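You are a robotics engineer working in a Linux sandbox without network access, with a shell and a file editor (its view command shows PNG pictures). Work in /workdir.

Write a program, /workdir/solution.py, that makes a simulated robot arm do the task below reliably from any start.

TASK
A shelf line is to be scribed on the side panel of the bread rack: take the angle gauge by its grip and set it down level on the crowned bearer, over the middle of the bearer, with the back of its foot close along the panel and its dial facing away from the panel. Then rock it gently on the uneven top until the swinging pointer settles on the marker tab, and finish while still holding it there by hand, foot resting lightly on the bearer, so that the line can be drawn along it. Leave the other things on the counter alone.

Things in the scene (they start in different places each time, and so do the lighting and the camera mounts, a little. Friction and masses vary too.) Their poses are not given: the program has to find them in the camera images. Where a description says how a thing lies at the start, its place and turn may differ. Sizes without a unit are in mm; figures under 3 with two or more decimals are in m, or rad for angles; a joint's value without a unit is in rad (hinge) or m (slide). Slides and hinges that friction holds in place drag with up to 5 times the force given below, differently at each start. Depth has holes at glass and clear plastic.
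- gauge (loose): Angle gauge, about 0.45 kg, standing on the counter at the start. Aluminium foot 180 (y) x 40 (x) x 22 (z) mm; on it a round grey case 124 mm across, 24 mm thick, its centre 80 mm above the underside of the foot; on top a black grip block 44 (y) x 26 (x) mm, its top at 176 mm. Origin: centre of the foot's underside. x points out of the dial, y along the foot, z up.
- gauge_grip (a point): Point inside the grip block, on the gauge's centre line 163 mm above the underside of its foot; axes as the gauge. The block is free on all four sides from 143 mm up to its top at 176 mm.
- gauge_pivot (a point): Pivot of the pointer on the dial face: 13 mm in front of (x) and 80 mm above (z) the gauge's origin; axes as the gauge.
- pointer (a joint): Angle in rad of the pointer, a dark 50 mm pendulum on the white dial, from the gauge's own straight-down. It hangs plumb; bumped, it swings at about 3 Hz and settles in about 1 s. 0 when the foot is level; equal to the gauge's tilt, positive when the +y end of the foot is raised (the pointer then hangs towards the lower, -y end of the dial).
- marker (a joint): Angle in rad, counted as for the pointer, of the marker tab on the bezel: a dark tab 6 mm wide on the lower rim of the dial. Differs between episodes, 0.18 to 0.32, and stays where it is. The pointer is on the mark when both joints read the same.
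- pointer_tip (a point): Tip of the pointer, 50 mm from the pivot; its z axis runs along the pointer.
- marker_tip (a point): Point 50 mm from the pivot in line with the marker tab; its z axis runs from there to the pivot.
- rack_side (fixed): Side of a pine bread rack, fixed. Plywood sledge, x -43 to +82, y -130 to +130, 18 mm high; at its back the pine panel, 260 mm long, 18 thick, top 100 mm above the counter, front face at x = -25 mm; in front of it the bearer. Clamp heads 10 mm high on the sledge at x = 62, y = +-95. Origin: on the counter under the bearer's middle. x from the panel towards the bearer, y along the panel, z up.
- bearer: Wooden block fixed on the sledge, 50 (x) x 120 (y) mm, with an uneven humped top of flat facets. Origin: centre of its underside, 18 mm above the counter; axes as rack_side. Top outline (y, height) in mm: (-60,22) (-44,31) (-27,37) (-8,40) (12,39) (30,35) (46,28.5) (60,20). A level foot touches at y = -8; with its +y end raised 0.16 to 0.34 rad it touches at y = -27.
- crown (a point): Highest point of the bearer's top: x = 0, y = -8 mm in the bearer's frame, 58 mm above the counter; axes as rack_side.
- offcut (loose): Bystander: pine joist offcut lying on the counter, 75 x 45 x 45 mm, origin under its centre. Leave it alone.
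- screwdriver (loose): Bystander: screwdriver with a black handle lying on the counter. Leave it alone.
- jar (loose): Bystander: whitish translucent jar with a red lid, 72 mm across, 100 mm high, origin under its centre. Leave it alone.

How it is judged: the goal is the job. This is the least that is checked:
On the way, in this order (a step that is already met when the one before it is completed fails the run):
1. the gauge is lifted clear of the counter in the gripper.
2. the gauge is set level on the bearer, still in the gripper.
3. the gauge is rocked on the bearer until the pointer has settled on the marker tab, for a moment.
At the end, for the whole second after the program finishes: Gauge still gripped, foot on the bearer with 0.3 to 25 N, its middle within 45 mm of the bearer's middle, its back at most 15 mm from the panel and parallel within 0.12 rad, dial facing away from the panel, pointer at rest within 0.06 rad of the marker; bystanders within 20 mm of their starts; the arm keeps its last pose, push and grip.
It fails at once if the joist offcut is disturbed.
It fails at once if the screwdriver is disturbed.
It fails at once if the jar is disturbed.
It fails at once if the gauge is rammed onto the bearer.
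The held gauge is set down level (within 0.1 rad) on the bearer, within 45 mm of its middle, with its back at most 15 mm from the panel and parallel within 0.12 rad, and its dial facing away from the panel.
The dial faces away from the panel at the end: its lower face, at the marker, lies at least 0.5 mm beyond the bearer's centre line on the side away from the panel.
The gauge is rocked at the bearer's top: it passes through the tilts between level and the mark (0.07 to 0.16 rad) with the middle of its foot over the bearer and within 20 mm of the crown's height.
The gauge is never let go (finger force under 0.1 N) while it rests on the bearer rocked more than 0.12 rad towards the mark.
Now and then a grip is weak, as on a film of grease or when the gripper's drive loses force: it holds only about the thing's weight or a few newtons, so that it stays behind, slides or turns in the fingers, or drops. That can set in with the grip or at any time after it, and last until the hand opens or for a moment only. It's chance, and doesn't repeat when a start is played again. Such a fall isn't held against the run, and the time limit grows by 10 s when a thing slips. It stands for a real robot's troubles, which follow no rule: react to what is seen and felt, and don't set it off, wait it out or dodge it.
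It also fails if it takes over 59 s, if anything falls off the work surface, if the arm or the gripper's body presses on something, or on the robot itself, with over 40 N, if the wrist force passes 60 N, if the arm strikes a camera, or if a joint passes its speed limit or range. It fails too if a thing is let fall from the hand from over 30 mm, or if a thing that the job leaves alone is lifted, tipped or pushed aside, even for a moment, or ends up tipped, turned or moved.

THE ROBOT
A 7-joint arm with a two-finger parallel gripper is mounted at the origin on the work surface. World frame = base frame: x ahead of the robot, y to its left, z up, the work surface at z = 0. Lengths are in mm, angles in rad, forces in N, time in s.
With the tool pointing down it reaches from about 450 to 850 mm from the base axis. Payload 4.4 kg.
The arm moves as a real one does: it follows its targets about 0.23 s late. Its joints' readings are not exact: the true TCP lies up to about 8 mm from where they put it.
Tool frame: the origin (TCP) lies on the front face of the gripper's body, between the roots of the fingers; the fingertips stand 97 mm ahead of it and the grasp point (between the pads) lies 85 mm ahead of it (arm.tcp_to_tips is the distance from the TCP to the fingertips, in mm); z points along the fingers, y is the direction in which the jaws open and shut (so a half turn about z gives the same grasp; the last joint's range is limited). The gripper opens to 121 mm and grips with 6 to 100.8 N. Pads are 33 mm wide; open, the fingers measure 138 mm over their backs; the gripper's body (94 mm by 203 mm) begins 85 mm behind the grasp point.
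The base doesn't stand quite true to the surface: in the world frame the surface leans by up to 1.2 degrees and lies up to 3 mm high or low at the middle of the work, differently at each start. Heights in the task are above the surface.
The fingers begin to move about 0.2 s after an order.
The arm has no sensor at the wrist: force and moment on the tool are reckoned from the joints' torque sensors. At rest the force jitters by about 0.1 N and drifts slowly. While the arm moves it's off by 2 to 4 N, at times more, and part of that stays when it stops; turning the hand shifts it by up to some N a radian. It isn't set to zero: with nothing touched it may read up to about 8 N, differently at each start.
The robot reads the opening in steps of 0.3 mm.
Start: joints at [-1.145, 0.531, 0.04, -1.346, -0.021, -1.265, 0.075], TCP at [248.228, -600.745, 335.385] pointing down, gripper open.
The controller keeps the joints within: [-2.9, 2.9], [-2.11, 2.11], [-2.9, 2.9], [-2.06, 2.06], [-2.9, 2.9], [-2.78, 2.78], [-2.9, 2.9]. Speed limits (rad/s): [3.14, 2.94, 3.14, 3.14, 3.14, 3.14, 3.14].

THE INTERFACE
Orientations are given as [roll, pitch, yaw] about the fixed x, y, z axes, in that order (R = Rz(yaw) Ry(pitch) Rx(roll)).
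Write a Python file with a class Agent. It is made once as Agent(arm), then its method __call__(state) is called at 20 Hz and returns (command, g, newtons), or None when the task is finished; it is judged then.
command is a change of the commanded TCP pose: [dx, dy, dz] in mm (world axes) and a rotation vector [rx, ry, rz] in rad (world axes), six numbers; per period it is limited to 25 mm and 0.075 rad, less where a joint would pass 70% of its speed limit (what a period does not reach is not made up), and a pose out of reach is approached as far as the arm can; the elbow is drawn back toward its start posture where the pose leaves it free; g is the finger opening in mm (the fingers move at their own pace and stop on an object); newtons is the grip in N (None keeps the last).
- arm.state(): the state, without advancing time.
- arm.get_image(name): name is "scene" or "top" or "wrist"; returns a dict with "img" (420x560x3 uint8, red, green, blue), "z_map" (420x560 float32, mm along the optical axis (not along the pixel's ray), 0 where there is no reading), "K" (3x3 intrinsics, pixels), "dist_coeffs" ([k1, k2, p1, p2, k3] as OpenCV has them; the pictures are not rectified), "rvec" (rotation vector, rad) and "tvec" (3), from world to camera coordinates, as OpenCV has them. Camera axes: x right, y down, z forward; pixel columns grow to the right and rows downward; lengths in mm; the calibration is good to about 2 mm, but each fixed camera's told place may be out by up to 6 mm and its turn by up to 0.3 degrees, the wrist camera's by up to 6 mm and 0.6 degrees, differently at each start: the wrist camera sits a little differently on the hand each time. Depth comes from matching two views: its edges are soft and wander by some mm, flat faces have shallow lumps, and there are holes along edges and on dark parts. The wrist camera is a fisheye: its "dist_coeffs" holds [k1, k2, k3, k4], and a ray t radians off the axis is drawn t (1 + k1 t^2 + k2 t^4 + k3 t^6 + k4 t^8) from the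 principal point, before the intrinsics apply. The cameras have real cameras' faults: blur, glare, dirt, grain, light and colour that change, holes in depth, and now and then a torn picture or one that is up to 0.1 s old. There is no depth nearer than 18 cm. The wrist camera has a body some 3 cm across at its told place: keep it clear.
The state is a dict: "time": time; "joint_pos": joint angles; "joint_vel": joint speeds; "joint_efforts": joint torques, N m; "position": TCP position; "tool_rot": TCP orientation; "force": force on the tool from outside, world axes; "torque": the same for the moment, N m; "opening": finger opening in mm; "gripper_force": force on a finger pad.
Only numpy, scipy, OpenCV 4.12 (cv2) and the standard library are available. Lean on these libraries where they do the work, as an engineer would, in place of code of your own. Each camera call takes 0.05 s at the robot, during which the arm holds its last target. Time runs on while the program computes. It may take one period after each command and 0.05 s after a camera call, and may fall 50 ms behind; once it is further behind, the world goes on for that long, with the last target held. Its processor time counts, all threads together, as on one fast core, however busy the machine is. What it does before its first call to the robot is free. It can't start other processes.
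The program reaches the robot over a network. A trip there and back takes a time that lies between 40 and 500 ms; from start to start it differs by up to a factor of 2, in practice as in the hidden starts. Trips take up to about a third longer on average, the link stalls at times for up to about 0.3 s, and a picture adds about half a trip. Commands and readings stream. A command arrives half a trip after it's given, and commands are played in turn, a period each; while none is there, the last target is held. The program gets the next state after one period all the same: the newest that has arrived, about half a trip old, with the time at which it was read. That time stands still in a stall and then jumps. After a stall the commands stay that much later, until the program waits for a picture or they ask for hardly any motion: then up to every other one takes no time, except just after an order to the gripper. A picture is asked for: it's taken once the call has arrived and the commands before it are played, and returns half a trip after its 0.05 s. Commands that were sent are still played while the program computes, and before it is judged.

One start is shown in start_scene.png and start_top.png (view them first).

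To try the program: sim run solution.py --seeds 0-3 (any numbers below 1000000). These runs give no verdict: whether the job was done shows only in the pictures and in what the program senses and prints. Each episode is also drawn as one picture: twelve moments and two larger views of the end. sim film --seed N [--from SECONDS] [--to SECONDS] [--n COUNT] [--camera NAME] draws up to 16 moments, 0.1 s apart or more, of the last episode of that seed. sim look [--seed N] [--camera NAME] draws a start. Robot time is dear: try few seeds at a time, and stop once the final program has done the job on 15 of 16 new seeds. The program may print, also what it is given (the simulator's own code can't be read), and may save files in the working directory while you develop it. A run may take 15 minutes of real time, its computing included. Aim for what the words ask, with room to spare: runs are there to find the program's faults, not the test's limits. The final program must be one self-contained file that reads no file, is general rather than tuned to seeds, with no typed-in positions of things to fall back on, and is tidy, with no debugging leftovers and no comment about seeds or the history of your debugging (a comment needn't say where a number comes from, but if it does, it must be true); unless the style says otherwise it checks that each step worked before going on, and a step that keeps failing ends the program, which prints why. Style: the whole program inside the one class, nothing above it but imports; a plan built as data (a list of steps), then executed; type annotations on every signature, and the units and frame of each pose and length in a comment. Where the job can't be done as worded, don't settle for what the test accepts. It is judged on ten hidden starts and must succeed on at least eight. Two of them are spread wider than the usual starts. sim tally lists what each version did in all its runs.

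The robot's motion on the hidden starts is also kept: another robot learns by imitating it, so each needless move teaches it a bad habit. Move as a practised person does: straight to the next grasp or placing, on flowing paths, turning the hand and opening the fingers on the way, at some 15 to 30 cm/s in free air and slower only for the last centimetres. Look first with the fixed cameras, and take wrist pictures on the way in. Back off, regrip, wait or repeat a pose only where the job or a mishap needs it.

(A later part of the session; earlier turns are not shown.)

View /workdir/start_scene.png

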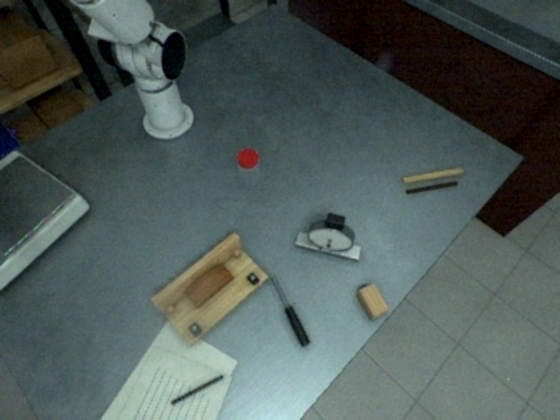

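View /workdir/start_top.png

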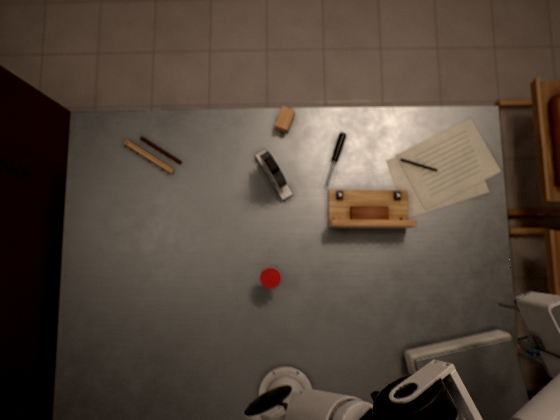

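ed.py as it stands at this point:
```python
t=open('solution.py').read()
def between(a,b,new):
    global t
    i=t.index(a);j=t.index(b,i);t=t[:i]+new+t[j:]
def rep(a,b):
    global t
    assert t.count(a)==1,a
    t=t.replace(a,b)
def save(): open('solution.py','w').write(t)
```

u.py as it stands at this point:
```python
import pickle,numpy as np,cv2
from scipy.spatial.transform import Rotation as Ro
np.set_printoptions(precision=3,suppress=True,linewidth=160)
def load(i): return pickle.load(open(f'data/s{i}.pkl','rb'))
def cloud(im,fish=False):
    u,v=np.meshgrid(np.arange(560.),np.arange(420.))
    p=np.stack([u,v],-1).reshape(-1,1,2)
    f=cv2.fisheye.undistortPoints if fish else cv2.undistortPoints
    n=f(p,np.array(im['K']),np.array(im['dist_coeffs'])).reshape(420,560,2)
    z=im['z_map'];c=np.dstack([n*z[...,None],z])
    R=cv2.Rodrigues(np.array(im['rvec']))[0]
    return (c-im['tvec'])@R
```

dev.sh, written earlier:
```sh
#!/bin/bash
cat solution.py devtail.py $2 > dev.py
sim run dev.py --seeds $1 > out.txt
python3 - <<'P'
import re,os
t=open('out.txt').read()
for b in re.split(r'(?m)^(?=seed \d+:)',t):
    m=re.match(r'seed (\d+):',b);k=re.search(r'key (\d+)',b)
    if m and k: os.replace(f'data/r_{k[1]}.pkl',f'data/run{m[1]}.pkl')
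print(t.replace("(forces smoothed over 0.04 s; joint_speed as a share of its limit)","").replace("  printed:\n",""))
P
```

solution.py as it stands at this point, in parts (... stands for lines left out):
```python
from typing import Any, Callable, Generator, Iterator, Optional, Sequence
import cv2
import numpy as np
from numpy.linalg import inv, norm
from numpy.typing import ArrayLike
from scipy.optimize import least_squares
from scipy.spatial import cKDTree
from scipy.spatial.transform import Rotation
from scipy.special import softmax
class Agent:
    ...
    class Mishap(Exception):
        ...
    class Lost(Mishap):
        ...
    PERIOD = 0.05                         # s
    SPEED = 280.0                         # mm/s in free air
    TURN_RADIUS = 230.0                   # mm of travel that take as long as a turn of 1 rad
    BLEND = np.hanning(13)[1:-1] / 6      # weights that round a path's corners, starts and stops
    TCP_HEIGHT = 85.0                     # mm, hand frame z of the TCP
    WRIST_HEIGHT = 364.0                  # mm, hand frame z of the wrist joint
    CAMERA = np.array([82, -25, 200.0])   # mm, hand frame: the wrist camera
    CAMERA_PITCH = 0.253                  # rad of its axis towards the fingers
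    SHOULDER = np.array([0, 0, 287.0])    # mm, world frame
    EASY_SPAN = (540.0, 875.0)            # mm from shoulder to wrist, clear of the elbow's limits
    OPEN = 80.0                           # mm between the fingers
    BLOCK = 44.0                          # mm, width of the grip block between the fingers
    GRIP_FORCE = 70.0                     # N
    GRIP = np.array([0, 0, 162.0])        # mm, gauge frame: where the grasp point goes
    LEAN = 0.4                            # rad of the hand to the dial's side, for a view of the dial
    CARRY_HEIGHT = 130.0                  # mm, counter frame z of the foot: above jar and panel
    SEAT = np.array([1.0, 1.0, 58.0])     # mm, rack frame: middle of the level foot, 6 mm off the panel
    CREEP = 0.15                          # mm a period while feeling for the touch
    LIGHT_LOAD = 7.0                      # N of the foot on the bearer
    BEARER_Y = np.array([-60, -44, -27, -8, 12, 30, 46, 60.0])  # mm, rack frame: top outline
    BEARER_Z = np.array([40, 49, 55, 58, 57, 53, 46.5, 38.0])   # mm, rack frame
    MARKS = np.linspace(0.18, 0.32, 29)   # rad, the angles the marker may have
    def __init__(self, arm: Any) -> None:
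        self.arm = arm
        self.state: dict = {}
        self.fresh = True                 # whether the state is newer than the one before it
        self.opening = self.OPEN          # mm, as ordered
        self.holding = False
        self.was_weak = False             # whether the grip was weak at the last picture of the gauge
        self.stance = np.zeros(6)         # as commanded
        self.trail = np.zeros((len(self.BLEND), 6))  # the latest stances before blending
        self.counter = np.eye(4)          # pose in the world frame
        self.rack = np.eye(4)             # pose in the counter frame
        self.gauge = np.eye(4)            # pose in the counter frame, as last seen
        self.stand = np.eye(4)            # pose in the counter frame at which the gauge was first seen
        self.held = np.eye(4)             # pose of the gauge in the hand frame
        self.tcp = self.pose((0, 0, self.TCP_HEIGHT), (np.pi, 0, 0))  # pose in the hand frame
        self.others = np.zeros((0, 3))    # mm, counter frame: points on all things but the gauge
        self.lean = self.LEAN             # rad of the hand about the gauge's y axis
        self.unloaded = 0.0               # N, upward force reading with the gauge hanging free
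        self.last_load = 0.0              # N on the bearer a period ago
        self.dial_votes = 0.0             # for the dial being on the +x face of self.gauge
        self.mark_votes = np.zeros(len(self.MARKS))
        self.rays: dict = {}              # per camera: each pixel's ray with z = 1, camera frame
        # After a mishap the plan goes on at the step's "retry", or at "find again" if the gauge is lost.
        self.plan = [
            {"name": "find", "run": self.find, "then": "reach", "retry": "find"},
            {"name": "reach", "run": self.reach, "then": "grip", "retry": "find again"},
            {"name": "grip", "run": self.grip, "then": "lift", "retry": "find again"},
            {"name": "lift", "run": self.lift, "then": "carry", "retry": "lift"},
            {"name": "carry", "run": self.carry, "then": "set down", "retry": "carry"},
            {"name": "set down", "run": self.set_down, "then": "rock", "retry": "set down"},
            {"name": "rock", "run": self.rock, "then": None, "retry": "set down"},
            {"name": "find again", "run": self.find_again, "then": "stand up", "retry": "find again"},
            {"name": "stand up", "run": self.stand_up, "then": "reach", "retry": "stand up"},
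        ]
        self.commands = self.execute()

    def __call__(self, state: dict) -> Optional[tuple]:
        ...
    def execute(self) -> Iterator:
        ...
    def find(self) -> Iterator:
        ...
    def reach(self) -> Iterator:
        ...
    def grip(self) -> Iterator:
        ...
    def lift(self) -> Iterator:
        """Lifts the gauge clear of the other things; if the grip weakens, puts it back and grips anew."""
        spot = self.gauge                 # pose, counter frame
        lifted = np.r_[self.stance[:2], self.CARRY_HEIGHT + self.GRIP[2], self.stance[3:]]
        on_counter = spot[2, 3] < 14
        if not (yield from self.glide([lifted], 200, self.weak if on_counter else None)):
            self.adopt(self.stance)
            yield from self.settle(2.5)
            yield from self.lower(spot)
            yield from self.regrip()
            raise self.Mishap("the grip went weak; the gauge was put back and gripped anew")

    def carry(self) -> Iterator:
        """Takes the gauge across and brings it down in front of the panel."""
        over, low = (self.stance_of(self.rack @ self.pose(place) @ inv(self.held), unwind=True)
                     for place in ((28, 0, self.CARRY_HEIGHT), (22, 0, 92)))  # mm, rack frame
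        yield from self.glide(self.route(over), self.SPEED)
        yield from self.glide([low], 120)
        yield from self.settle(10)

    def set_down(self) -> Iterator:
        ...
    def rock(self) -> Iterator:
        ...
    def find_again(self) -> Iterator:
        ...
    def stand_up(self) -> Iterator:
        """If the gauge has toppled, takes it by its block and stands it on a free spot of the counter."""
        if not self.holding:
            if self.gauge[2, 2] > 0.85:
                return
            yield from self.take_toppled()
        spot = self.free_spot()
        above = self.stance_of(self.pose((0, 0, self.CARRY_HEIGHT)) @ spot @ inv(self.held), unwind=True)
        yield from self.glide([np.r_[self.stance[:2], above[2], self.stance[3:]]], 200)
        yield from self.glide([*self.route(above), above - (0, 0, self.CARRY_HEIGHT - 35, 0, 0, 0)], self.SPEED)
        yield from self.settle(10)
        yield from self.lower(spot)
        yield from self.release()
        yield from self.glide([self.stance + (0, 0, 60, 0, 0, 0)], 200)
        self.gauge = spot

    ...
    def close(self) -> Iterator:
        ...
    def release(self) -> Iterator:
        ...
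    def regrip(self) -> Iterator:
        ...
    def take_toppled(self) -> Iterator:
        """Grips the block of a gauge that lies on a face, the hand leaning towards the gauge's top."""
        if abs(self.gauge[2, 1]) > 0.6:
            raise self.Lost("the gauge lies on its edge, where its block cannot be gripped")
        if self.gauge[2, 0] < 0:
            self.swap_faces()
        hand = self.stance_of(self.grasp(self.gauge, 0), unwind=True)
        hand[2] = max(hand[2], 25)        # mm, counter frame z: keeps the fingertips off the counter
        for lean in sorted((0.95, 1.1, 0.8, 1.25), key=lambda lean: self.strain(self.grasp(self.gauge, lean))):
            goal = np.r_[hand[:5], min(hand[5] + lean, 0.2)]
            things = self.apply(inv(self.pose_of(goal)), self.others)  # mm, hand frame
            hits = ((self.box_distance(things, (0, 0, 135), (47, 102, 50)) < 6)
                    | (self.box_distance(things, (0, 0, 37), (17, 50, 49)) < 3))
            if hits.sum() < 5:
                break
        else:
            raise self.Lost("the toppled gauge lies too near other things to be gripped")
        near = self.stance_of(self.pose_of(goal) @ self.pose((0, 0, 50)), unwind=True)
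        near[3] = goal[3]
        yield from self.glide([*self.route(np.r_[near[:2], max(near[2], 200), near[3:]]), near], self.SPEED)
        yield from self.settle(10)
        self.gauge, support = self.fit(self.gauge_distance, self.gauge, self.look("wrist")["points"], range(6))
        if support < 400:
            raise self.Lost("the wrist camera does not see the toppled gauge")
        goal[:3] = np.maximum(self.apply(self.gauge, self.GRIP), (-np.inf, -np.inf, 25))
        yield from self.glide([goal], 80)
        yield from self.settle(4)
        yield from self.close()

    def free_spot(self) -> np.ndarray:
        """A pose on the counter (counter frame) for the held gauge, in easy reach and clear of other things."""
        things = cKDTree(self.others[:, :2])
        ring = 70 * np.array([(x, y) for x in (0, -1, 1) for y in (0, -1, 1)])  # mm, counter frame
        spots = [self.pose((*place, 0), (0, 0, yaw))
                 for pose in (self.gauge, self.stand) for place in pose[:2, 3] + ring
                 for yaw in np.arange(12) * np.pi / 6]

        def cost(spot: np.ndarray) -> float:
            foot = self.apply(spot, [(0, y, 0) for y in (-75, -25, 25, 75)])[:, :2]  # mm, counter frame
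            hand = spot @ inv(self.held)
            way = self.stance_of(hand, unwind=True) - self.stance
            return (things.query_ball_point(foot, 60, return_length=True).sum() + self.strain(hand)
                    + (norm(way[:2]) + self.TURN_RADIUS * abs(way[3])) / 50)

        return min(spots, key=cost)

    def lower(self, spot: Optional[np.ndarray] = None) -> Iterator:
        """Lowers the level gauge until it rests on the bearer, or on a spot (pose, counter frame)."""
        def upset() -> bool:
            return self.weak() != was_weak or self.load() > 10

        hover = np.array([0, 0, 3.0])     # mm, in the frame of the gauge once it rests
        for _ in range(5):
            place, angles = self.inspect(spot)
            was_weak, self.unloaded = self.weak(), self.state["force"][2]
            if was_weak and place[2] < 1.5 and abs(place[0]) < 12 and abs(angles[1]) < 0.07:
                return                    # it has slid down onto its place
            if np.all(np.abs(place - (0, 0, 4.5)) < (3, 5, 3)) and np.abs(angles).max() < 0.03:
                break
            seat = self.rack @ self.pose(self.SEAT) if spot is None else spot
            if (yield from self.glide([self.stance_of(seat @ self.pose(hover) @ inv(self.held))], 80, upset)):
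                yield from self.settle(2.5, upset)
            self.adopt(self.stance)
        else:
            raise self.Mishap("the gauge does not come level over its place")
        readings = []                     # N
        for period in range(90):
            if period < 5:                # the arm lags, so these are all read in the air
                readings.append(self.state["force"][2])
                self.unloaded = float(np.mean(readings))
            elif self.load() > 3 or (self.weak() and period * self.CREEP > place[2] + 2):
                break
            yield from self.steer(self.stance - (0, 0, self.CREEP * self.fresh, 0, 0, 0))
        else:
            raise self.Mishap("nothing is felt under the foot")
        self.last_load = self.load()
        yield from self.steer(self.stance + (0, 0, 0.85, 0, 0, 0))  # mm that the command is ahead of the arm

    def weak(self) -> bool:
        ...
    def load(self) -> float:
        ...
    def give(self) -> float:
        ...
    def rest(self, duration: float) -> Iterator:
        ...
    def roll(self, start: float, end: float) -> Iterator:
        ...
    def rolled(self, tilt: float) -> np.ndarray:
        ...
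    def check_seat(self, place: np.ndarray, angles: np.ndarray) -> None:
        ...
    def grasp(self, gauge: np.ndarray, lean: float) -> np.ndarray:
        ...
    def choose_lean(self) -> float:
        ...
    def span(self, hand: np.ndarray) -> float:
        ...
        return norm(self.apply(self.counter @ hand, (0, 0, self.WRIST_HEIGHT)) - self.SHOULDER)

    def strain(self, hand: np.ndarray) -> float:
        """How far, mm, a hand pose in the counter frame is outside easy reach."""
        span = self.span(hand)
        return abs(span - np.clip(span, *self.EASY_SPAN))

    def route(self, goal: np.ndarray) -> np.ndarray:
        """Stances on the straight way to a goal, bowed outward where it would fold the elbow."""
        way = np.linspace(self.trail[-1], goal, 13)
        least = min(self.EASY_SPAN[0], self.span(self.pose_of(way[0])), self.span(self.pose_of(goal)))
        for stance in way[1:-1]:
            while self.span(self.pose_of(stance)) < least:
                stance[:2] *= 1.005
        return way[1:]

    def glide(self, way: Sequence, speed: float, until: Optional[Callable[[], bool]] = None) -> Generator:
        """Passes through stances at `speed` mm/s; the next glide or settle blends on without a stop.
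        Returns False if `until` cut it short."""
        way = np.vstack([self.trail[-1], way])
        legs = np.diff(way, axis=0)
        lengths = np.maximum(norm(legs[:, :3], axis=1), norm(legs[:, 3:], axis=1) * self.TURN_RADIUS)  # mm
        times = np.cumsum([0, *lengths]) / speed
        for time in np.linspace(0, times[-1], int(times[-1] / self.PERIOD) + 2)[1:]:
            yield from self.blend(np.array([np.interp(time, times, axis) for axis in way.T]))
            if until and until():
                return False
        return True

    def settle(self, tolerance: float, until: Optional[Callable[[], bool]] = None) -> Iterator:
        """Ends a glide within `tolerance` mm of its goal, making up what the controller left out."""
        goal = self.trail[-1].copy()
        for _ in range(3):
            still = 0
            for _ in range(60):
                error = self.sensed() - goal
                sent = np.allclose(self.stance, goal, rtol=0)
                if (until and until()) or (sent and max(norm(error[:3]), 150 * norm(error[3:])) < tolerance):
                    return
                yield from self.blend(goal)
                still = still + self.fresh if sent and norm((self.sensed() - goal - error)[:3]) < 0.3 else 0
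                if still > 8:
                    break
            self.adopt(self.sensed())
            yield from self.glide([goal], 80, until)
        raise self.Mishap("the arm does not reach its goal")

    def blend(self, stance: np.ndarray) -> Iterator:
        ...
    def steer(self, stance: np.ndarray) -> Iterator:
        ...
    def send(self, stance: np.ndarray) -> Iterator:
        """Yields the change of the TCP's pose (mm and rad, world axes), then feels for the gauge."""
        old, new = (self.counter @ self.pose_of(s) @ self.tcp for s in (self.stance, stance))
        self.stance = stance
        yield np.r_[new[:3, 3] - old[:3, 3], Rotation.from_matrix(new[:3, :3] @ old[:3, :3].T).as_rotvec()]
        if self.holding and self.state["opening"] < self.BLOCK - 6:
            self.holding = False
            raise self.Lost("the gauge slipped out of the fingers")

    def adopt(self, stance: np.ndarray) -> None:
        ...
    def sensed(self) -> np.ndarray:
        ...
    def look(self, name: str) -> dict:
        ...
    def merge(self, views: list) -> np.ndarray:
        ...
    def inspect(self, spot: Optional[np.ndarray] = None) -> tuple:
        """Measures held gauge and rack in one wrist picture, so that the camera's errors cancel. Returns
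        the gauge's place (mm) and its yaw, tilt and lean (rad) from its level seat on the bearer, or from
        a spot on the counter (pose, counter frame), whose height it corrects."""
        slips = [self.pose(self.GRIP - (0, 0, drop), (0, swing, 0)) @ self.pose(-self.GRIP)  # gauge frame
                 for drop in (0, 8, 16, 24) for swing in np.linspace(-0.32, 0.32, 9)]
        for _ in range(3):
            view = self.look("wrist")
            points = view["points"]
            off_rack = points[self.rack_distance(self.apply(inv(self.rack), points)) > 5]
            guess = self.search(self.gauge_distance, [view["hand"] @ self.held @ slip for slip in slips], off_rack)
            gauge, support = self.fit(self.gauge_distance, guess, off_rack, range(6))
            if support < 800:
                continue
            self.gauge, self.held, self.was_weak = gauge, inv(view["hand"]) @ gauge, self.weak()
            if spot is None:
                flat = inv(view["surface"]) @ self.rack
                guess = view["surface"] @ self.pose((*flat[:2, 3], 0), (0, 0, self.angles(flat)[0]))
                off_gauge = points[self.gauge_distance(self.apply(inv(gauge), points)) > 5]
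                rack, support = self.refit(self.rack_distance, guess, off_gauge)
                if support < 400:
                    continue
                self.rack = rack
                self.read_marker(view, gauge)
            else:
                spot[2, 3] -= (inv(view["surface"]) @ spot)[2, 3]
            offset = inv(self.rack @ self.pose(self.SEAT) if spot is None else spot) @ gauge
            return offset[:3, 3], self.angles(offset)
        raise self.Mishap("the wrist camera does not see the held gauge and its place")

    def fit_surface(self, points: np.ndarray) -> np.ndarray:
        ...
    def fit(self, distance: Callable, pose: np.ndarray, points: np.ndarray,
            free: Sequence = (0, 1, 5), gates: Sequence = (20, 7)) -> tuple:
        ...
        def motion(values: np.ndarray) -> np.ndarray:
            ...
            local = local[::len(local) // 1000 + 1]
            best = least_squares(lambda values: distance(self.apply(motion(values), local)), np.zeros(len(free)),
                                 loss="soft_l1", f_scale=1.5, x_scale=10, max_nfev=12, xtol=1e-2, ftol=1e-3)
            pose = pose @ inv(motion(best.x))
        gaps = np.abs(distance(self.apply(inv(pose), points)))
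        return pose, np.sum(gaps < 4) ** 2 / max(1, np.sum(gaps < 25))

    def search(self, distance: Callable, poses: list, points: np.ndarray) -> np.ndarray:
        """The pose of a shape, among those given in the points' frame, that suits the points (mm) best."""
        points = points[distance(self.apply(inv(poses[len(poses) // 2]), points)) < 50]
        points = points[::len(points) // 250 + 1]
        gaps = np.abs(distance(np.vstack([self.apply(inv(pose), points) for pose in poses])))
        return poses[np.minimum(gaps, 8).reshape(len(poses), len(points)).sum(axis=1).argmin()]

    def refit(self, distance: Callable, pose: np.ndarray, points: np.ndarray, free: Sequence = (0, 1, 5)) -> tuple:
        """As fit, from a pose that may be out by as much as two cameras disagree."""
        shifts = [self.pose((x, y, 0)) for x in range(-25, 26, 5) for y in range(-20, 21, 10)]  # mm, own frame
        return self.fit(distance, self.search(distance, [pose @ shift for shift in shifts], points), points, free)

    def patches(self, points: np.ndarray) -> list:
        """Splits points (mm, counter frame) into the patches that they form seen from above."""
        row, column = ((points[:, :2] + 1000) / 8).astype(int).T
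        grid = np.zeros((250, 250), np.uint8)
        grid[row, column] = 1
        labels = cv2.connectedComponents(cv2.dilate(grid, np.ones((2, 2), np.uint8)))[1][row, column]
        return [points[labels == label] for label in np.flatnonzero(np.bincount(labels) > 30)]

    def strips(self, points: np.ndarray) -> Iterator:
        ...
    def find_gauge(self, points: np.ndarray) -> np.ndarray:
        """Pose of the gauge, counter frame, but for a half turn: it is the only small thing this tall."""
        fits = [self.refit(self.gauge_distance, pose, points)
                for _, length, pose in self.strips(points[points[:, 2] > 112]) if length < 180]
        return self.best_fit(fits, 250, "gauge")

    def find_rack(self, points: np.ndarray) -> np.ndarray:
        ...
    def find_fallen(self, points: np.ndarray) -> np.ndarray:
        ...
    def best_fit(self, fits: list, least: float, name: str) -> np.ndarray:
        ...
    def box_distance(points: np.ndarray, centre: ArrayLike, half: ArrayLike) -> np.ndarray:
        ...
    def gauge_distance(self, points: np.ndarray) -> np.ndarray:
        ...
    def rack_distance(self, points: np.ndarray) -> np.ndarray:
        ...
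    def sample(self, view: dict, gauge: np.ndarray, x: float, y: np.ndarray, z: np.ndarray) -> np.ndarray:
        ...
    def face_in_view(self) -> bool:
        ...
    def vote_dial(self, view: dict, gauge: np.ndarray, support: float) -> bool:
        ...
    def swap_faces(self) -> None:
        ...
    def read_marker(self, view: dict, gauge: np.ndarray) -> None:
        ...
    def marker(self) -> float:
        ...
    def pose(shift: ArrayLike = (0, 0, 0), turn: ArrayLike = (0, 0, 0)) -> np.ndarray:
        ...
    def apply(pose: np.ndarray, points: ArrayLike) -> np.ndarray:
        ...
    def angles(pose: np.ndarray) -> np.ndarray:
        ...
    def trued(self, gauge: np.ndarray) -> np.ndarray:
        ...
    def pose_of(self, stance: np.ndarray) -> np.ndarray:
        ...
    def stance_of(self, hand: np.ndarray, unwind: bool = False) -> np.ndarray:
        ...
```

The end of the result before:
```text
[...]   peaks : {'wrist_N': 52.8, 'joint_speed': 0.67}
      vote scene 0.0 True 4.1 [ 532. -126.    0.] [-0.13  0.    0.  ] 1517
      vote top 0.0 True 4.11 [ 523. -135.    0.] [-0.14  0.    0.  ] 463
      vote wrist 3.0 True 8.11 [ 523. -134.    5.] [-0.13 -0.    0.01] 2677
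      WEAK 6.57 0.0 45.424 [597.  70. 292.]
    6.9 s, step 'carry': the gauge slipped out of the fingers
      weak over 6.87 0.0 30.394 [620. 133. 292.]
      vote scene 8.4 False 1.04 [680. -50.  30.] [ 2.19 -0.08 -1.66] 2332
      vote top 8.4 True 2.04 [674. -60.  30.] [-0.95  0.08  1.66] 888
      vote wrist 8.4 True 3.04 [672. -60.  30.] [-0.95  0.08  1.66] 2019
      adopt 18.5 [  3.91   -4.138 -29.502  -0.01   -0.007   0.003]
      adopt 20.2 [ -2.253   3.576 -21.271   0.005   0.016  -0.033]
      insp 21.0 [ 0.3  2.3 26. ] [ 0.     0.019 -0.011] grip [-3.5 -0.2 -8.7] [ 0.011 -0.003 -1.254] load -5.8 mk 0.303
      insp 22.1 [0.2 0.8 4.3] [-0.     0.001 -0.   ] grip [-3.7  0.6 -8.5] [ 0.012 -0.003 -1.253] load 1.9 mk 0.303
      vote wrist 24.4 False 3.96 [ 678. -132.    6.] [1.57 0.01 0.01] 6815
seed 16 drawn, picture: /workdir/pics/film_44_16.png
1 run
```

```bash
cd /workdir; sim film --seed 16 --from 8 --to 26 --n 16; cp $(ls -t pics/*.png | head -1) m.png
```

View /workdir/m.png

```text
picture: /workdir/pics/part_0_16.png
```

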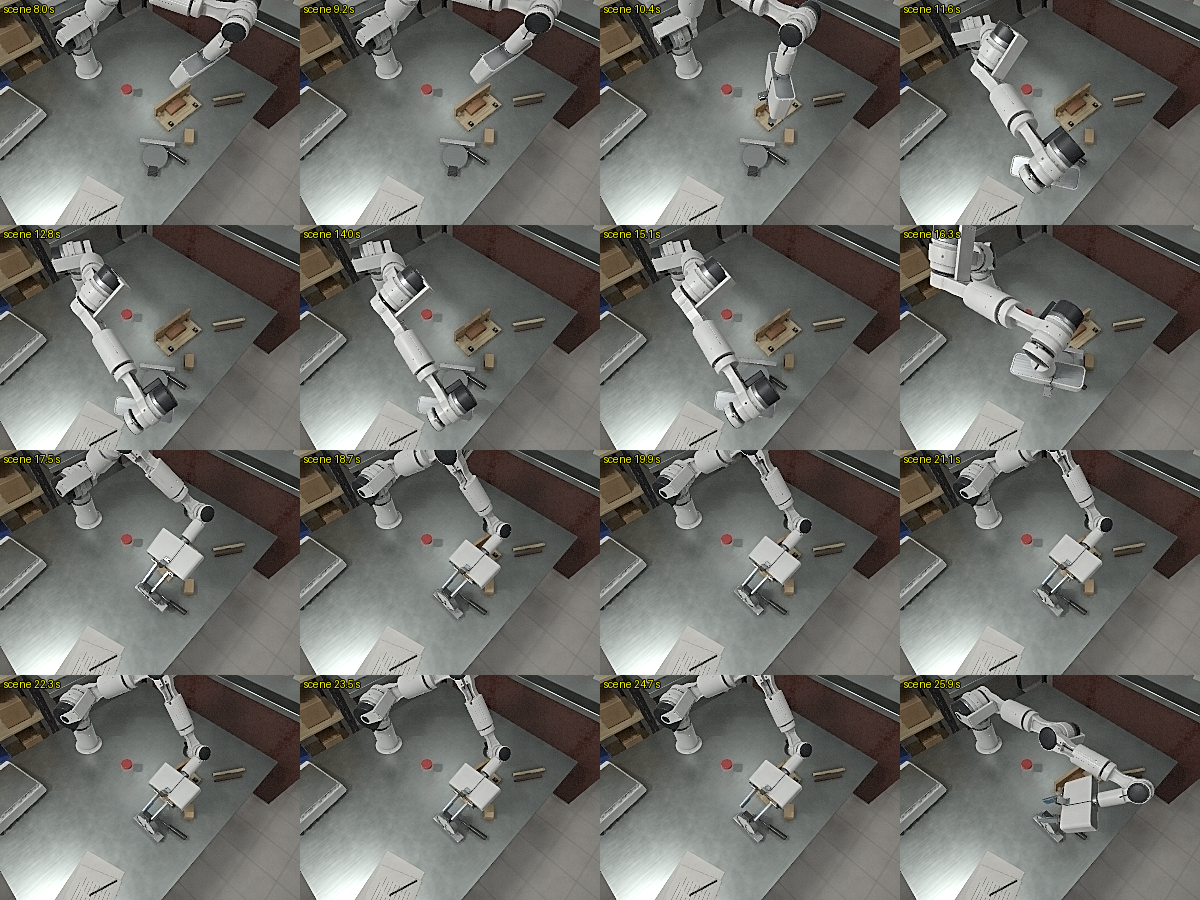

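```bash
cd /workdir; python3 - <<'E'
from ed import *
between("    def free_spot(","    def lower(",'''    def free_spot(self) -> np.ndarray:
        """A pose on the counter (counter frame) for the held gauge, in easy reach and clear of other things.
        It faces away from the base, which keeps the leaning hand's wrist off its limits."""
        things = cKDTree(self.others[:, :2])
        ring = 90 * np.array([(x, y) for x in (0, -1, 1) for y in (0, -1, 1)])  # mm, counter frame
        spots = [self.pose((x, y, 0), (0, 0, np.arctan2(y, x) + turn))
                 for pose in (self.gauge, self.stand) for x, y in pose[:2, 3] + ring
                 for turn in np.linspace(-1.2, 1.2, 7)]

        def cost(spot: np.ndarray) -> float:
            foot = self.apply(spot, [(0, y, 0) for y in (-75, -25, 25, 75)])[:, :2]  # mm, counter frame
            hand = spot @ inv(self.held)  # pose, counter frame
            way = self.stance_of(hand, unwind=True) - self.stance
            return (things.query_ball_point(foot, 60, return_length=True).sum()
                    + self.strain(hand) + self.strain(self.grasp(spot, self.LEAN))
                    + (norm(way[:2]) + self.TURN_RADIUS * abs(way[3])) / 50)

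        return min(spots, key=cost)

''')
rep("""        yield from self.glide([self.stance + (0, 0, 60, 0, 0, 0)], 200)
""","""        clear = self.stance + (0, 0, 70, 0, 0, 0)
        yield from self.glide([clear, np.r_[clear[:4], 0, self.LEAN]], 200)
        yield from self.settle(15)
""")
save()
E
f(){ (cat faultbase.py; echo "MODE='$2';STEP='$3';DELAY=$4;DUR=5") > fault.py; ./dev.sh $1 fault.py; }
f 16 drop carry 14; f 18 drop carry 14; f 2 drop carry 18; f 19 drop carry 22
```

```text
seed 16: ran (43.83 s, 0.39 s of it while the program computed)
  peaks : {'wrist_N': 39.6, 'joint_speed': 0.66}
      vote scene 0.0 True 4.1 [ 532. -126.    0.] [-0.13  0.    0.  ] 1517
      vote top 0.0 True 4.11 [ 523. -135.    0.] [-0.14  0.    0.  ] 463
      vote wrist 3.0 True 8.11 [ 524. -134.    5.] [-0.13 -0.    0.  ] 2697
      WEAK 6.54 0.0 45.424 [597.  70. 292.]
    6.8 s, step 'carry': the gauge slipped out of the fingers
      weak over 6.84 0.0 30.394 [620. 133. 292.]
      vote scene 8.4 False 1.04 [680. -49.  29.] [ 2.19 -0.09 -1.65] 2288
      vote top 8.4 True 2.04 [674. -57.  28.] [-0.96  0.09  1.65] 784
      vote wrist 8.4 True 3.04 [671. -60.  29.] [-0.96  0.09  1.65] 2003
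      adopt 18.5 [  2.319  -2.471 -28.484  -0.008   0.     -0.007]
      adopt 20.2 [  0.114   1.268 -16.206   0.004   0.015  -0.019]
      insp 20.9 [ 0.3 -0.9 25.2] [-0.001  0.005 -0.001] grip [-2.9 -1.1 -7. ] [ 0.001 -0.002 -1.252] load -5.4 mk 0.306
      insp 22.0 [0.3 2.2 4.2] [ 0.002  0.001 -0.001] grip [-2.9  0.9 -7.1] [ 0.003 -0.003 -1.252] load 2.0 mk 0.306
      vote wrist 25.9 False 4.04 [ 616. -131.    5.] [1.   0.   0.01] 2547
      vote wrist 29.1 True 8.04 [ 617. -127.    4.] [-2.15 -0.01 -0.  ] 2658
      insp 34.2 [27.2  4.5 34.7] [ 0.003 -0.001 -0.013] grip [-0.1  0.1 -0.1] [ 0.003 -0.006 -0.401] load 0.3 mk 0.314
      insp 35.5 [ 0.7 -0.2  3.6] [-0.    -0.004  0.001] grip [ 0.   0.2 -0. ] [ 0.004 -0.009 -0.399] load 0.2 mk 0.313
      insp 37.7 [ 0.5  0.4 -0.4] [-0.005 -0.004  0.001] grip [0.  0.4 0.1] [-0.001 -0.008 -0.399] load 6.6 mk 0.313
      insp 42.2 [ 0.9 -1.2  5.5] [-0.003  0.31   0.003] grip [0.1 0.3 0.1] [ 0.001 -0.01  -0.398] load 8.3 mk 0.314
    Holding at 0.310 rad, marker at 0.314 rad, 8.3 N on the bearer.
    key 406581 lean 0.4 q4 -1.58 -0.2 q7 2.41 min grip 0.0
seed 16 drawn, picture: /workdir/pics/film_45_16.png
1 run

seed 18: ran (26.61 s, 0.34 s of it while the program computed)
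  peaks : {'wrist_N': 7.05, 'joint_speed': 0.2}
      vote scene 0.0 False 2.66 [ 457. -197.    0.] [-2.86  0.    0.  ] 1317
      vote top 0.0 True 2.66 [ 455. -201.    0.] [0.26 0.   0.  ] 343
      vote wrist 2.8 True 1.66 [ 469. -201.    8.] [0.26 0.   0.01] 1762
      WEAK 5.07 24.1 43.42 [ 470. -200.  174.]
      insp 5.3 [-1.   0.1 -0.8] [-0.01   0.001  0.009] grip [ 1.3 -0.  -2.5] [-0.008  0.005 -0.389] load -0.5 mk 0.25
      weak over 5.32 15.1 43.754 [ 470. -200.  174.]
    7.6 s, step 'lift': the grip went weak; the gauge was put back and gripped anew
      WEAK 9.31 0.0 44.422 [554.   4. 292.]
    9.6 s, step 'carry': the gauge slipped out of the fingers
      weak over 9.61 0.0 34.402 [586.  66. 292.]
      vote scene 11.4 True 3.01 [525. -78.   0.] [0.09 0.   0.  ] 1173
      vote top 11.4 True 3.01 [522. -82.  -0.] [0.09 0.   0.  ] 307
      vote wrist 11.4 True 4.58 [515. -88.  -1.] [0.09 0.   0.  ] 1472
      vote wrist 13.3 True 5.65 [515. -88.   8.] [ 0.06 -0.    0.  ] 2654
      insp 18.0 [26.1  7.8 31.3] [0.004 0.002 0.001] grip [ 0.3 -1.4 -0.5] [-0.004 -0.003 -0.39 ] load -2.4 mk 0.202
      insp 19.3 [ 1.  -0.3  4.2] [-0.003  0.002  0.   ] grip [ 0.3 -1.8 -0.3] [-0.004  0.    -0.389] load 0.9 mk 0.201
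      insp 21.7 [ 0.6 -0.5 -0.5] [-0.003  0.001 -0.001] grip [ 0.2 -1.7 -0.3] [-0.005 -0.001 -0.39 ] load 9.7 mk 0.2
      insp 25.0 [0.7 0.1 2.1] [-0.001  0.198  0.   ] grip [ 0.3 -1.6 -0.2] [-0.004 -0.002 -0.388] load 8.4 mk 0.199
    Holding at 0.198 rad, marker at 0.199 rad, 8.4 N on the bearer.
    key 355031 lean 0.4 q4 -1.66 -0.78 q7 0.6 min grip 0.0
seed 18 drawn, picture: /workdir/pics/film_46_18.png
1 run

seed 2: ran (25.83 s, 0.35 s of it while the program computed)
  peaks : {'wrist_N': 7.56, 'joint_speed': 0.19}
      vote scene 0.0 True 4.06 [513. 312.   0.] [-0.4  0.   0. ] 1129
      vote top 0.0 True 4.06 [521. 309.   0.] [-0.41  0.    0.  ] 321
      vote wrist 4.3 True 8.06 [512. 303.  -6.] [-0.4  -0.01 -0.01] 2446
      WEAK 8.24 0.0 44.756 [550.  29. 292.]
    8.5 s, step 'carry': the gauge slipped out of the fingers
      weak over 8.54 0.0 33.065999999999995 [560. -41. 292.]
      vote scene 10.2 True 4.09 [532.  26.  -0.] [-0.33  0.    0.  ] 1334
      vote top 10.2 True 4.09 [536.  -5.  -0.] [-0.33  0.    0.  ] 0
      vote wrist 10.2 True 8.09 [527.  17.  -0.] [-0.33  0.    0.  ] 1341
      vote wrist 11.8 True 12.09 [527.  17.  -5.] [-0.33 -0.01 -0.  ] 2286
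      insp 16.6 [26.2  6.1 42.1] [ 0.006 -0.002 -0.004] grip [-0.1 -1.8 -0.4] [-0.005 -0.007 -0.347] load -8.7 mk 0.217
      insp 18.1 [1.  1.3 4. ] [-0.002  0.001  0.001] grip [ 0.1 -1.6 -0.3] [-0.004 -0.006 -0.345] load 0.7 mk 0.216
      insp 20.8 [ 0.5 -0.2 -0.8] [-0.006  0.001 -0.   ] grip [ 0.  -1.8 -0.3] [-0.006 -0.005 -0.346] load 10.6 mk 0.216
      insp 24.2 [ 0.3 -1.3  2.1] [-0.004  0.211  0.003] grip [ 0.1 -1.6 -0.3] [-0.006 -0.009 -0.345] load 9.3 mk 0.215
    Holding at 0.211 rad, marker at 0.215 rad, 9.3 N on the bearer.
    key 407075 lean 0.35 q4 -1.86 -0.81 q7 0.9 min grip 0.0
seed 2 drawn, picture: /workdir/pics/film_47_2.png
1 run

seed 19: ran (42.84 s, 0.33 s of it while the program computed)
  peaks : {'wrist_N': 5.68, 'joint_speed': 0.46}
      vote scene 0.0 True 4.09 [529. -45.   0.] [-0.6  0.   0. ] 1459
      vote top 0.0 True 4.09 [538. -42.   0.] [-0.58  0.    0.  ] 433
      vote wrist 3.2 True 8.09 [531. -49.   2.] [-0.61 -0.   -0.01] 2639
      WEAK 7.04 0.0 45.424 [585. 216. 271.]
    7.3 s, step 'carry': the gauge slipped out of the fingers
      weak over 7.34 0.0 30.394 [583. 217. 255.]
      vote scene 9.1 False 1.05 [613. 194.  42.] [ 2.97  0.05 -1.41] 1455
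      vote top 9.1 True 1.05 [609. 183.  41.] [-0.18 -0.05  1.41] 143
      vote wrist 9.1 True 2.05 [617. 187.  43.] [-0.18 -0.05  1.41] 2440
      WEAK 19.72 42.4 43.754 [537. -38. 286.]
      weak over 19.77 70.0 43.754 [534. -40. 281.]
      insp 20.6 [-2.6 -0.1 31.3] [ 0.008 -0.012  0.018] grip [ 4.2  1.2 -1.1] [-0.007  0.001 -1.241] load 0.8 mk 0.185
      insp 21.7 [-0.1  1.7  3.9] [-0.002 -0.001  0.001] grip [ 4.1  3.1 -1. ] [-0.007  0.002 -1.241] load -0.1 mk 0.185
      vote wrist 25.7 False 3.05 [529. -43.   2.] [-0.48 -0.   -0.  ] 2398
      vote wrist 29.0 True 7.05 [523. -47.   1.] [ 2.67  0.01 -0.02] 1904
      insp 34.8 [17.7 11.3 39.3] [ 0.004  0.013 -0.012] grip [-0.7  2.4 -0.3] [-0.007  0.007 -0.113] load 0.0 mk 0.184
      insp 36.1 [1.1 0.4 4.4] [-0.003  0.001 -0.   ] grip [-0.6  2.5 -0.2] [-0.007  0.008 -0.112] load -0.3 mk 0.183
      insp 38.1 [ 0.6 -0.3  0. ] [-0.003  0.002  0.001] grip [-0.5  2.4 -0.2] [-0.006  0.009 -0.111] load 6.5 mk 0.183
      insp 41.3 [ 0.7 -1.6  1.9] [-0.003  0.18   0.006] grip [ 0.   2.5 -0.1] [-0.008  0.007 -0.105] load 6.7 mk 0.182
    Holding at 0.180 rad, marker at 0.182 rad, 6.7 N on the bearer.
    key 379944 lean 0.1 q4 -1.95 -0.46 q7 2.64 min grip 0.0
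seed 19 drawn, picture: /workdir/pics/film_48_19.png
1 run
```

```bash
cd /workdir; cat > t8.py <<'E'
from u import *
from solution import Agent
from numpy.linalg import inv,norm
a=Agent(None)
d=pickle.load(open('data/run16.pkl','rb'));a.counter=d['counter']
for l in d['log'][::3]:
    s=l[0];a.state=s;a.stance=l[1]
    if 12<s['time']<20.5 or norm(s['force'])>20: print(round(s['time'],1),l[1][2].round(),(a.sensed()-l[1])[:3].round(),s['joint_pos'].round(2),s['force'].round(),round(s['opening']))
d=pickle.load(open('data/run18.pkl','rb'));r=[]
for v in d['views'][2:6]:
    for p in ((457,-198,0),(446,-206,9),(469,-201,8)):
        G=a.pose(p,(0,0,.27));print(v['t'],p,[(f[0][:3,3].round(),round(f[1])) for f in (a.refit(a.gauge_distance,G,v['points'],range(6)),a.fit(a.gauge_distance,G,v['points'],range(6)))])
E
python3 t8.py
```

```text
12.1 71.0 [0. 0. 8.] [-0.47  1.2   0.63 -0.46 -0.25 -1.79 -2.38] [0. 9. 5.] 80
12.4 69.0 [ 0. -2.  3.] [-0.47  1.21  0.6  -0.47 -0.23 -1.78 -2.38] [-1. 10.  6.] 80
12.6 62.0 [ 1. -2.  9.] [-0.47  1.21  0.6  -0.47 -0.22 -1.78 -2.38] [-0. 10.  6.] 80
12.7 52.0 [ 3. -4. 17.] [-0.47  1.21  0.59 -0.47 -0.21 -1.77 -2.39] [0. 9. 6.] 80
12.9 40.0 [ 4. -5. 22.] [-0.47  1.21  0.57 -0.49 -0.2  -1.75 -2.39] [1. 9. 5.] 80
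13.0 31.0 [ 4. -5. 22.] [-0.47  1.2   0.55 -0.53 -0.19 -1.72 -2.39] [0. 9. 5.] 80
13.2 26.0 [ 3. -3. 17.] [-0.47  1.2   0.54 -0.56 -0.17 -1.69 -2.39] [1. 8. 6.] 80
13.3 25.0 [ 1. -2.  8.] [-0.47  1.2   0.52 -0.58 -0.16 -1.67 -2.4 ] [1. 9. 6.] 80
13.5 25.0 [ 0. -2.  3.] [-0.47  1.2   0.51 -0.6  -0.15 -1.65 -2.4 ] [2. 9. 6.] 80
13.6 25.0 [ 0. -2.  2.] [-0.47  1.2   0.5  -0.6  -0.14 -1.65 -2.4 ] [2. 8. 7.] 80
13.8 25.0 [-0. -1.  1.] [-0.46  1.2   0.49 -0.6  -0.13 -1.64 -2.41] [1. 8. 6.] 77
13.9 25.0 [-0. -0.  0.] [-0.46  1.2   0.48 -0.6  -0.13 -1.64 -2.41] [0. 8. 5.] 55
14.1 26.0 [-0. -0. -0.] [-0.46  1.2   0.48 -0.59 -0.12 -1.64 -2.41] [-0.  8.  5.] 44
14.2 34.0 [ 0. -0. -8.] [-0.46  1.2   0.47 -0.59 -0.12 -1.64 -2.41] [-1.  8.  6.] 44
14.4 55.0 [  0.  -0. -29.] [-0.45  1.2   0.46 -0.59 -0.11 -1.65 -2.41] [-0.  8.  2.] 44
14.5 84.0 [ -0.  -0. -52.] [-0.45  1.2   0.46 -0.58 -0.11 -1.66 -2.41] [-0.  9. -3.] 44
14.7 114.0 [ -0.  -1. -61.] [-0.45  1.19  0.46 -0.56 -0.1  -1.69 -2.41] [-1. 10. -3.] 44
14.8 143.0 [  0.  -2. -63.] [-0.44  1.17  0.46 -0.53 -0.1  -1.74 -2.4 ] [ 1.  9. -2.] 44
15.0 173.0 [  1.  -1. -63.] [-0.44  1.15  0.47 -0.48 -0.1  -1.79 -2.39] [ 0.  9. -3.] 44
15.1 203.0 [  1.  -1. -63.] [-0.43  1.15  0.49 -0.41 -0.11 -1.86 -2.38] [-0.  8. -3.] 44
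15.3 232.0 [  1.  -2. -61.] [-0.41  1.15  0.52 -0.31 -0.14 -1.96 -2.37] [ 0.  9. -2.] 44
15.4 261.0 [  2.  -2. -69.] [-0.4   1.17  0.67 -0.21 -0.29 -2.05 -2.36] [-1.  8. -1.] 44
15.6 283.0 [  4.   0. -79.] [-0.44  1.16  0.95 -0.21 -0.53 -2.1  -2.32] [ 1.  9. -3.] 44
15.7 291.0 [ 12.  -1. -73.] [-0.49  1.14  1.2  -0.25 -0.72 -2.13 -2.27] [-0.  9. -3.] 44
15.9 291.0 [ 27.  -7. -55.] [-0.56  1.08  1.19 -0.43 -0.66 -2.04 -2.18] [ 1.  8. -2.] 44
16.0 291.0 [ 35. -14. -41.] [-0.64  0.96  1.12 -0.71 -0.57 -1.84 -2.05] [ 2.  7. -2.] 44
16.2 291.0 [ 36. -14. -36.] [-0.67  0.82  1.01 -0.97 -0.52 -1.63 -1.9 ] [ 2.  8. -1.] 44
16.3 291.0 [ 33. -14. -38.] [-0.64  0.7   0.89 -1.17 -0.51 -1.46 -1.74] [ 3.  9. -3.] 44
16.5 291.0 [ 31. -14. -40.] [-0.54  0.62  0.76 -1.3  -0.56 -1.35 -1.56] [ 4.  9. -3.] 44
16.6 291.0 [ 29. -14. -42.] [-0.42  0.58  0.64 -1.38 -0.64 -1.32 -1.37] [ 3.  7. -3.] 44
16.8 291.0 [ 29. -13. -42.] [-0.28  0.59  0.53 -1.41 -0.72 -1.35 -1.18] [ 4.  6. -3.] 44
16.9 291.0 [ 29. -13. -44.] [-0.15  0.63  0.43 -1.4  -0.79 -1.43 -1.02] [ 4.  6. -4.] 44
17.1 291.0 [ 29. -14. -45.] [-0.04  0.7   0.35 -1.35 -0.83 -1.55 -0.89] [ 5.  6. -5.] 44
17.2 285.0 [ 28. -14. -39.] [ 0.05  0.79  0.28 -1.27 -0.86 -1.69 -0.8 ] [ 4.  4. -4.] 44
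17.4 262.0 [ 22. -11. -17.] [ 0.11  0.9   0.22 -1.17 -0.87 -1.84 -0.75] [ 5.  3. -5.] 44
17.5 227.0 [13. -6. 11.] [ 0.15  1.    0.16 -1.07 -0.87 -1.96 -0.72] [ 4.  3. -3.] 44
17.7 203.0 [ 7. -2. 15.] [ 0.18  1.08  0.12 -1.02 -0.86 -2.01 -0.7 ] [ 4.  3. -3.] 44
17.8 197.0 [ 4. -0. -8.] [ 0.19  1.14  0.1  -1.   -0.84 -2.01 -0.67] [ 3.  2. -4.] 44
18.0 196.0 [  2.  -1. -28.] [ 0.2   1.17  0.08 -0.99 -0.83 -2.   -0.65] [ 2.  8. 19.] 44
18.1 196.0 [  2.  -3. -28.] [ 0.2   1.19  0.05 -0.98 -0.82 -2.   -0.65] [ 5. 11. 34.] 44
18.3 196.0 [  2.  -3. -28.] [ 0.21  1.19  0.03 -0.98 -0.81 -1.99 -0.66] [ 5. 11. 39.] 44
18.4 196.0 [  2.  -2. -28.] [ 0.22  1.19  0.01 -0.97 -0.8  -1.98 -0.66] [ 5. 11. 40.] 44
18.6 168.0 [ 0. -0. -0.] [ 0.23  1.2  -0.   -0.97 -0.79 -1.98 -0.67] [ 5. 11. 40.] 44
18.7 171.0 [ 0. -0. -3.] [ 0.23  1.2  -0.02 -0.97 -0.78 -1.97 -0.68] [ 5. 11. 40.] 44
18.9 179.0 [  1.  -1. -11.] [ 0.24  1.2  -0.03 -0.96 -0.77 -1.97 -0.68] [ 5. 10. 37.] 44
19.0 189.0 [  2.  -2. -21.] [ 0.25  1.2  -0.05 -0.96 -0.76 -1.96 -0.69] [ 5.  7. 27.] 44
19.2 195.0 [  2.  -1. -27.] [ 0.25  1.2  -0.06 -0.96 -0.75 -1.95 -0.7 ] [2. 1. 5.] 44
19.3 196.0 [  1.   1. -26.] [ 0.26  1.2  -0.07 -0.97 -0.74 -1.94 -0.71] [ 2.  3. -6.] 44
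19.5 196.0 [  1.   2. -20.] [ 0.27  1.19 -0.09 -0.97 -0.73 -1.94 -0.72] [ 3.  3. -5.] 44
19.6 196.0 [  0.   1. -17.] [ 0.27  1.19 -0.1  -0.97 -0.73 -1.94 -0.73] [ 4.  3. -6.] 44
19.8 196.0 [ -0.   1. -16.] [ 0.28  1.19 -0.11 -0.97 -0.72 -1.94 -0.73] [ 4.  2. -6.] 44
19.9 196.0 [  0.   1. -16.] [ 0.28  1.19 -0.12 -0.97 -0.71 -1.94 -0.74] [ 4.  3. -6.] 44
20.1 196.0 [  0.   1. -16.] [ 0.28  1.2  -0.13 -0.96 -0.71 -1.93 -0.74] [ 4.  3. -6.] 44
20.2 180.0 [ 0.  0. -0.] [ 0.29  1.2  -0.14 -0.96 -0.7  -1.93 -0.75] [ 4.  3. -6.] 44
20.4 183.0 [ 0.  0. -3.] [ 0.29  1.2  -0.14 -0.96 -0.7  -1.93 -0.75] [ 4.  3. -6.] 44
2.8333 (457, -198, 0) [(array([ 446., -206.,    9.]), 2772), (array([ 469., -200.,    8.]), 1764)]
2.8333 (446, -206, 9) [(array([ 446., -206.,    9.]), 2768), (array([ 446., -206.,    9.]), 2768)]
2.8333 (469, -201, 8) [(array([ 446., -206.,    9.]), 2771), (array([ 469., -201.,    8.]), 1762)]
4.3583 (457, -198, 0) [(array([ 446., -206.,    9.]), 3800), (array([ 469., -199.,    8.]), 2545)]
4.3583 (446, -206, 9) [(array([ 446., -206.,    9.]), 3800), (array([ 446., -206.,    9.]), 3800)]
4.3583 (469, -201, 8) [(array([ 446., -206.,    9.]), 3800), (array([ 469., -199.,    8.]), 2551)]
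5.3167 (457, -198, 0) [(array([ 447., -208.,    9.]), 3439), (array([ 469., -200.,    8.]), 2396)]
5.3167 (446, -206, 9) [(array([ 447., -208.,    9.]), 3439), (array([ 447., -208.,    9.]), 3439)]
5.3167 (469, -201, 8) [(array([ 447., -208.,    9.]), 3439), (array([ 469., -201.,    8.]), 2396)]
5.9583 (457, -198, 0) [(array([ 447., -208.,    9.]), 3691), (array([ 447., -208.,    9.]), 3691)]
5.9583 (446, -206, 9) [(array([ 447., -208.,    9.]), 3691), (array([ 447., -208.,    9.]), 3691)]
5.9583 (469, -201, 8) [(array([ 447., -208.,    9.]), 3691), (array([ 470., -202.,    8.]), 2508)]
```

```bash
cd /workdir; python3 - <<'E'
from ed import *
import ed
between("    def search(","    def patches(",'''    def search(self, distance: Callable, poses: list, points: np.ndarray, view: Optional[dict] = None) -> np.ndarray:
        """The pose of a shape, among those given in the counter frame, that suits the points (mm) best.
        If the points come from one view, they cannot lie on faces that are turned away from its camera."""
        def gaps(cloud: np.ndarray) -> np.ndarray:
            return distance(np.vstack([self.apply(back, cloud) for back in inv(poses)])).reshape(len(poses), len(cloud))

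        points = points[distance(self.apply(inv(poses[len(poses) // 2]), points)) < 50]
        points = points[::len(points) // 200 + 1]
        gap = gaps(points)
        cost = np.minimum(np.abs(gap), 8)
        if view:
            sight = view["pose"][:3, 3] - points
            cost[gaps(points + sight / norm(sight, axis=1, keepdims=True)) < gap - 0.1] = 8
        return poses[cost.sum(axis=1).argmin()]

    def refit(self, distance: Callable, pose: np.ndarray, view: dict, free: Sequence = (0, 1, 5)) -> tuple:
        """As fit, to a view's points, from a pose (counter frame) that is out by as much as two cameras disagree."""
        guesses = [pose @ self.pose((x, y, z))  # mm, the shape's frame
                   for x in range(-21, 22, 7) for y in (-14, 0, 14) for z in ((-8, 0, 8) if 2 in free else (0,))]
        return self.fit(distance, self.search(distance, guesses, view["points"], view), view["points"], free)

''')
import re
ed.t=re.sub(r'(self\.refit\(self\.gauge_distance, self\.gauge, (?:view|self\.look\("wrist"\)))\["points"\]',r'\1',ed.t)
rep("self.refit(self.rack_distance, guess, off_gauge)","self.refit(self.rack_distance, guess, dict(view, points=off_gauge))")
rep("fits = [self.refit(self.gauge_distance, pose, points)\n                for _, length, pose in self.strips(points[points[:, 2] > 112]) if length < 180]",
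    "fits = [self.fit(self.gauge_distance, pose @ self.pose((x, 0, 0)), points)\n                for _, length, pose in self.strips(points[points[:, 2] > 112]) if length < 180 for x in (-8, 0, 8)]")
rep("for slip in slips], off_rack)","for slip in slips], off_rack, view)")
rep('self.fit(self.gauge_distance, self.gauge, self.look("wrist")["points"], range(6))','self.refit(self.gauge_distance, self.gauge, self.look("wrist"), range(6))')
between("    def route(","    def glide(",'''    def eased(self, stance: np.ndarray, spans: Sequence = EASY_SPAN) -> np.ndarray:
        """The stance, moved out from or in to the base until its span is within the range of `spans` (mm)."""
        stance = stance.copy()
        for _ in range(80):
            span = self.span(self.pose_of(stance))
            if min(spans) <= span <= max(spans):
                break
            stance[:2] *= 1.005 if span < min(spans) else 0.995
        return stance

    def route(self, goal: np.ndarray) -> list:
        """Stances on the straight way to a goal, bowed where it would fold or stretch the elbow too far."""
        way = np.linspace(self.trail[-1], goal, 13)
        spans = (*self.EASY_SPAN, self.span(self.pose_of(way[0])), self.span(self.pose_of(goal)))
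        return [*(self.eased(stance, spans) for stance in way[1:-1]), goal]

''')
rep("""                if (until and until()) or (sent and max(norm(error[:3]), 150 * norm(error[3:])) < tolerance):
                    return
""","""                if sent and max(norm(error[:3]), 150 * norm(error[3:])) < (2.5 if self.clipped else tolerance):
                    self.clipped = False
                    return
                if until and until():
                    return
""")
rep("""        if self.holding and self.state["opening"]""","""        elbow, twist = np.abs(self.state["joint_pos"])[[3, 6]]  # rad
        self.clipped |= not 0.4 < elbow < 2.04 or twist > 2.87 or np.abs(self.state["joint_vel"]).max() > 1.9
        if self.holding and self.state["opening"]""")
between("        self.was_weak = False","        self.stance = np.zeros(6)","        self.clipped = False              # whether a joint's limit may have cut a command short\n")
rep("self.gauge, self.held, self.was_weak = gauge, inv(view[\"hand\"]) @ gauge, self.weak()","self.gauge, self.held = gauge, inv(view[\"hand\"]) @ gauge")
rep("""        yield from self.glide([low], 120)""","""        if self.clipped:
            yield from self.settle(10)
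        yield from self.glide([low], 120)""")
between("        yield from self.glide([np.r_[self.stance[:2], above[2]","        yield from self.lower(spot)\n        yield from self.release()",'''        lifted = np.r_[self.stance[:2], max(self.stance[2], 200), self.stance[3:]]
        yield from self.glide([self.eased(lifted)], 200)
        yield from self.glide(self.route(above), self.SPEED)
        yield from self.settle(5)
''')
rep("""        yield from self.glide([*self.route(np.r_[near[:2], max(near[2], 200), near[3:]]), near], self.SPEED)""","""        over = self.eased(np.r_[near[:2], max(near[2], 200), near[3:]])
        yield from self.glide([*self.route(over), near], self.SPEED)""")
save()
E
cat > t9.py <<'E'
from u import *;import glob,time
from solution import Agent
from numpy.linalg import inv,norm
a=Agent(None);rng=np.random.default_rng(0);bad=[0,0];n=0;T=0
for f in sorted(glob.glob('data/run*.pkl')):
    d=pickle.load(open(f,'rb'));v,G=d['dials'][0];G,s0=a.refit(a.gauge_distance,G,v,range(6))
    P=np.vstack([w['points'] for w in d['views'][:2]]);P=P[(P[:,2]<240)&(norm(P[:,:2],axis=1)>220)];G0=a.find_gauge(P);R=a.find_rack(P[a.gauge_distance(a.apply(inv(G0),P))>25])
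    w,g=next((w,g) for w,g in d['dials'] if g[2,3]>70);w=dict(w,points=w['points'][a.gauge_distance(a.apply(inv(g),w['points']))>5])
    R1,s1=a.refit(a.rack_distance,w['surface']@R,w);print(f,(G-G0)[:3,3].round(),round(s0),(R1-R)[:3,3].round(),round(s1))
    for i in range(25):
        n+=1;t=time.time()
        e=rng.uniform(-1,1,4)*[20,20,12,.06];g,s=a.refit(a.gauge_distance,G@a.pose(e[:3],(0,0,e[3])),v,range(6));T+=time.time()-t
        if norm(g[:3,3]-G[:3,3])>1.5: bad[0]+=1;print('  G',e,(inv(G)@g)[:3,3],s)
        r,s=a.refit(a.rack_distance,R1@a.pose((*e[:2],0),(0,0,e[3]/2)),w);o=inv(R1)@r
        if abs(o[0,3])>1 or abs(o[1,3])>4 or abs(o[1,0])>.01: bad[1]+=1;print('  R',e,o[:3,3],s)
print(bad,n,T/n)
E
python3 t9.py
```

```text
data/run0.pkl [ 1. -7. -4.] 2321 [-8. -1. -2.] 2376
data/run1.pkl [-3.  1.  1.] 2586 [-8. -3. -1.] 2549
data/run10.pkl [-8. -9. -2.] 2534 [-9. -4. -0.] 2608
data/run11.pkl [ 1.  7. -3.] 1888 [-3. -6. -3.] 2097
data/run12.pkl [-4. -4.  6.] 2611 [-1. -6.  6.] 2896
data/run13.pkl [-2.  2.  2.] 1892 [  1. -14.   3.] 2193
data/run14.pkl [-5. -6. -3.] 2005 [ -6. -11.  -4.] 1984
data/run15.pkl [ -7. -10.   3.] 2663 [-1. -4.  3.] 2868
data/run16.pkl [-7. -6.  5.] 2697 [-6. -8.  6.] 2720
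data/run17.pkl [ -3. -10.   4.] 2426 [-3. -6.  4.] 2493
data/run18.pkl [-11.  -8.   9.] 2768 [ -9. -10.   7.] 2711
data/run19.pkl [ 1. -6.  2.] 2639 [  3. -10.   1.] 2302
data/run2.pkl [-2. -9. -6.] 2446 [-7. -8. -4.] 2500
data/run3.pkl [-7. -0. -0.] 2595 [-1. -3.  2.] 2804
data/run4.pkl [-0. -5. -4.] 2150 [ 2. -7. -3.] 2520
data/run5.pkl [-6.  2. -5.] 2199 [ 1. -6. -3.] 2521
data/run6.pkl [-2. -3.  3.] 2609 [-6. -4.  4.] 2644
data/run7.pkl [-5. -6. -2.] 2496 [-3. -4. -2.] 2807
data/run8.pkl [-6.  1.  1.] 2666 [-13.  -1.   1.] 2398
data/run9.pkl [-4. -2. -4.] 2552 [  0. -12.  -3.] 2751
[0, 0] 500 0.019118955612182617
```

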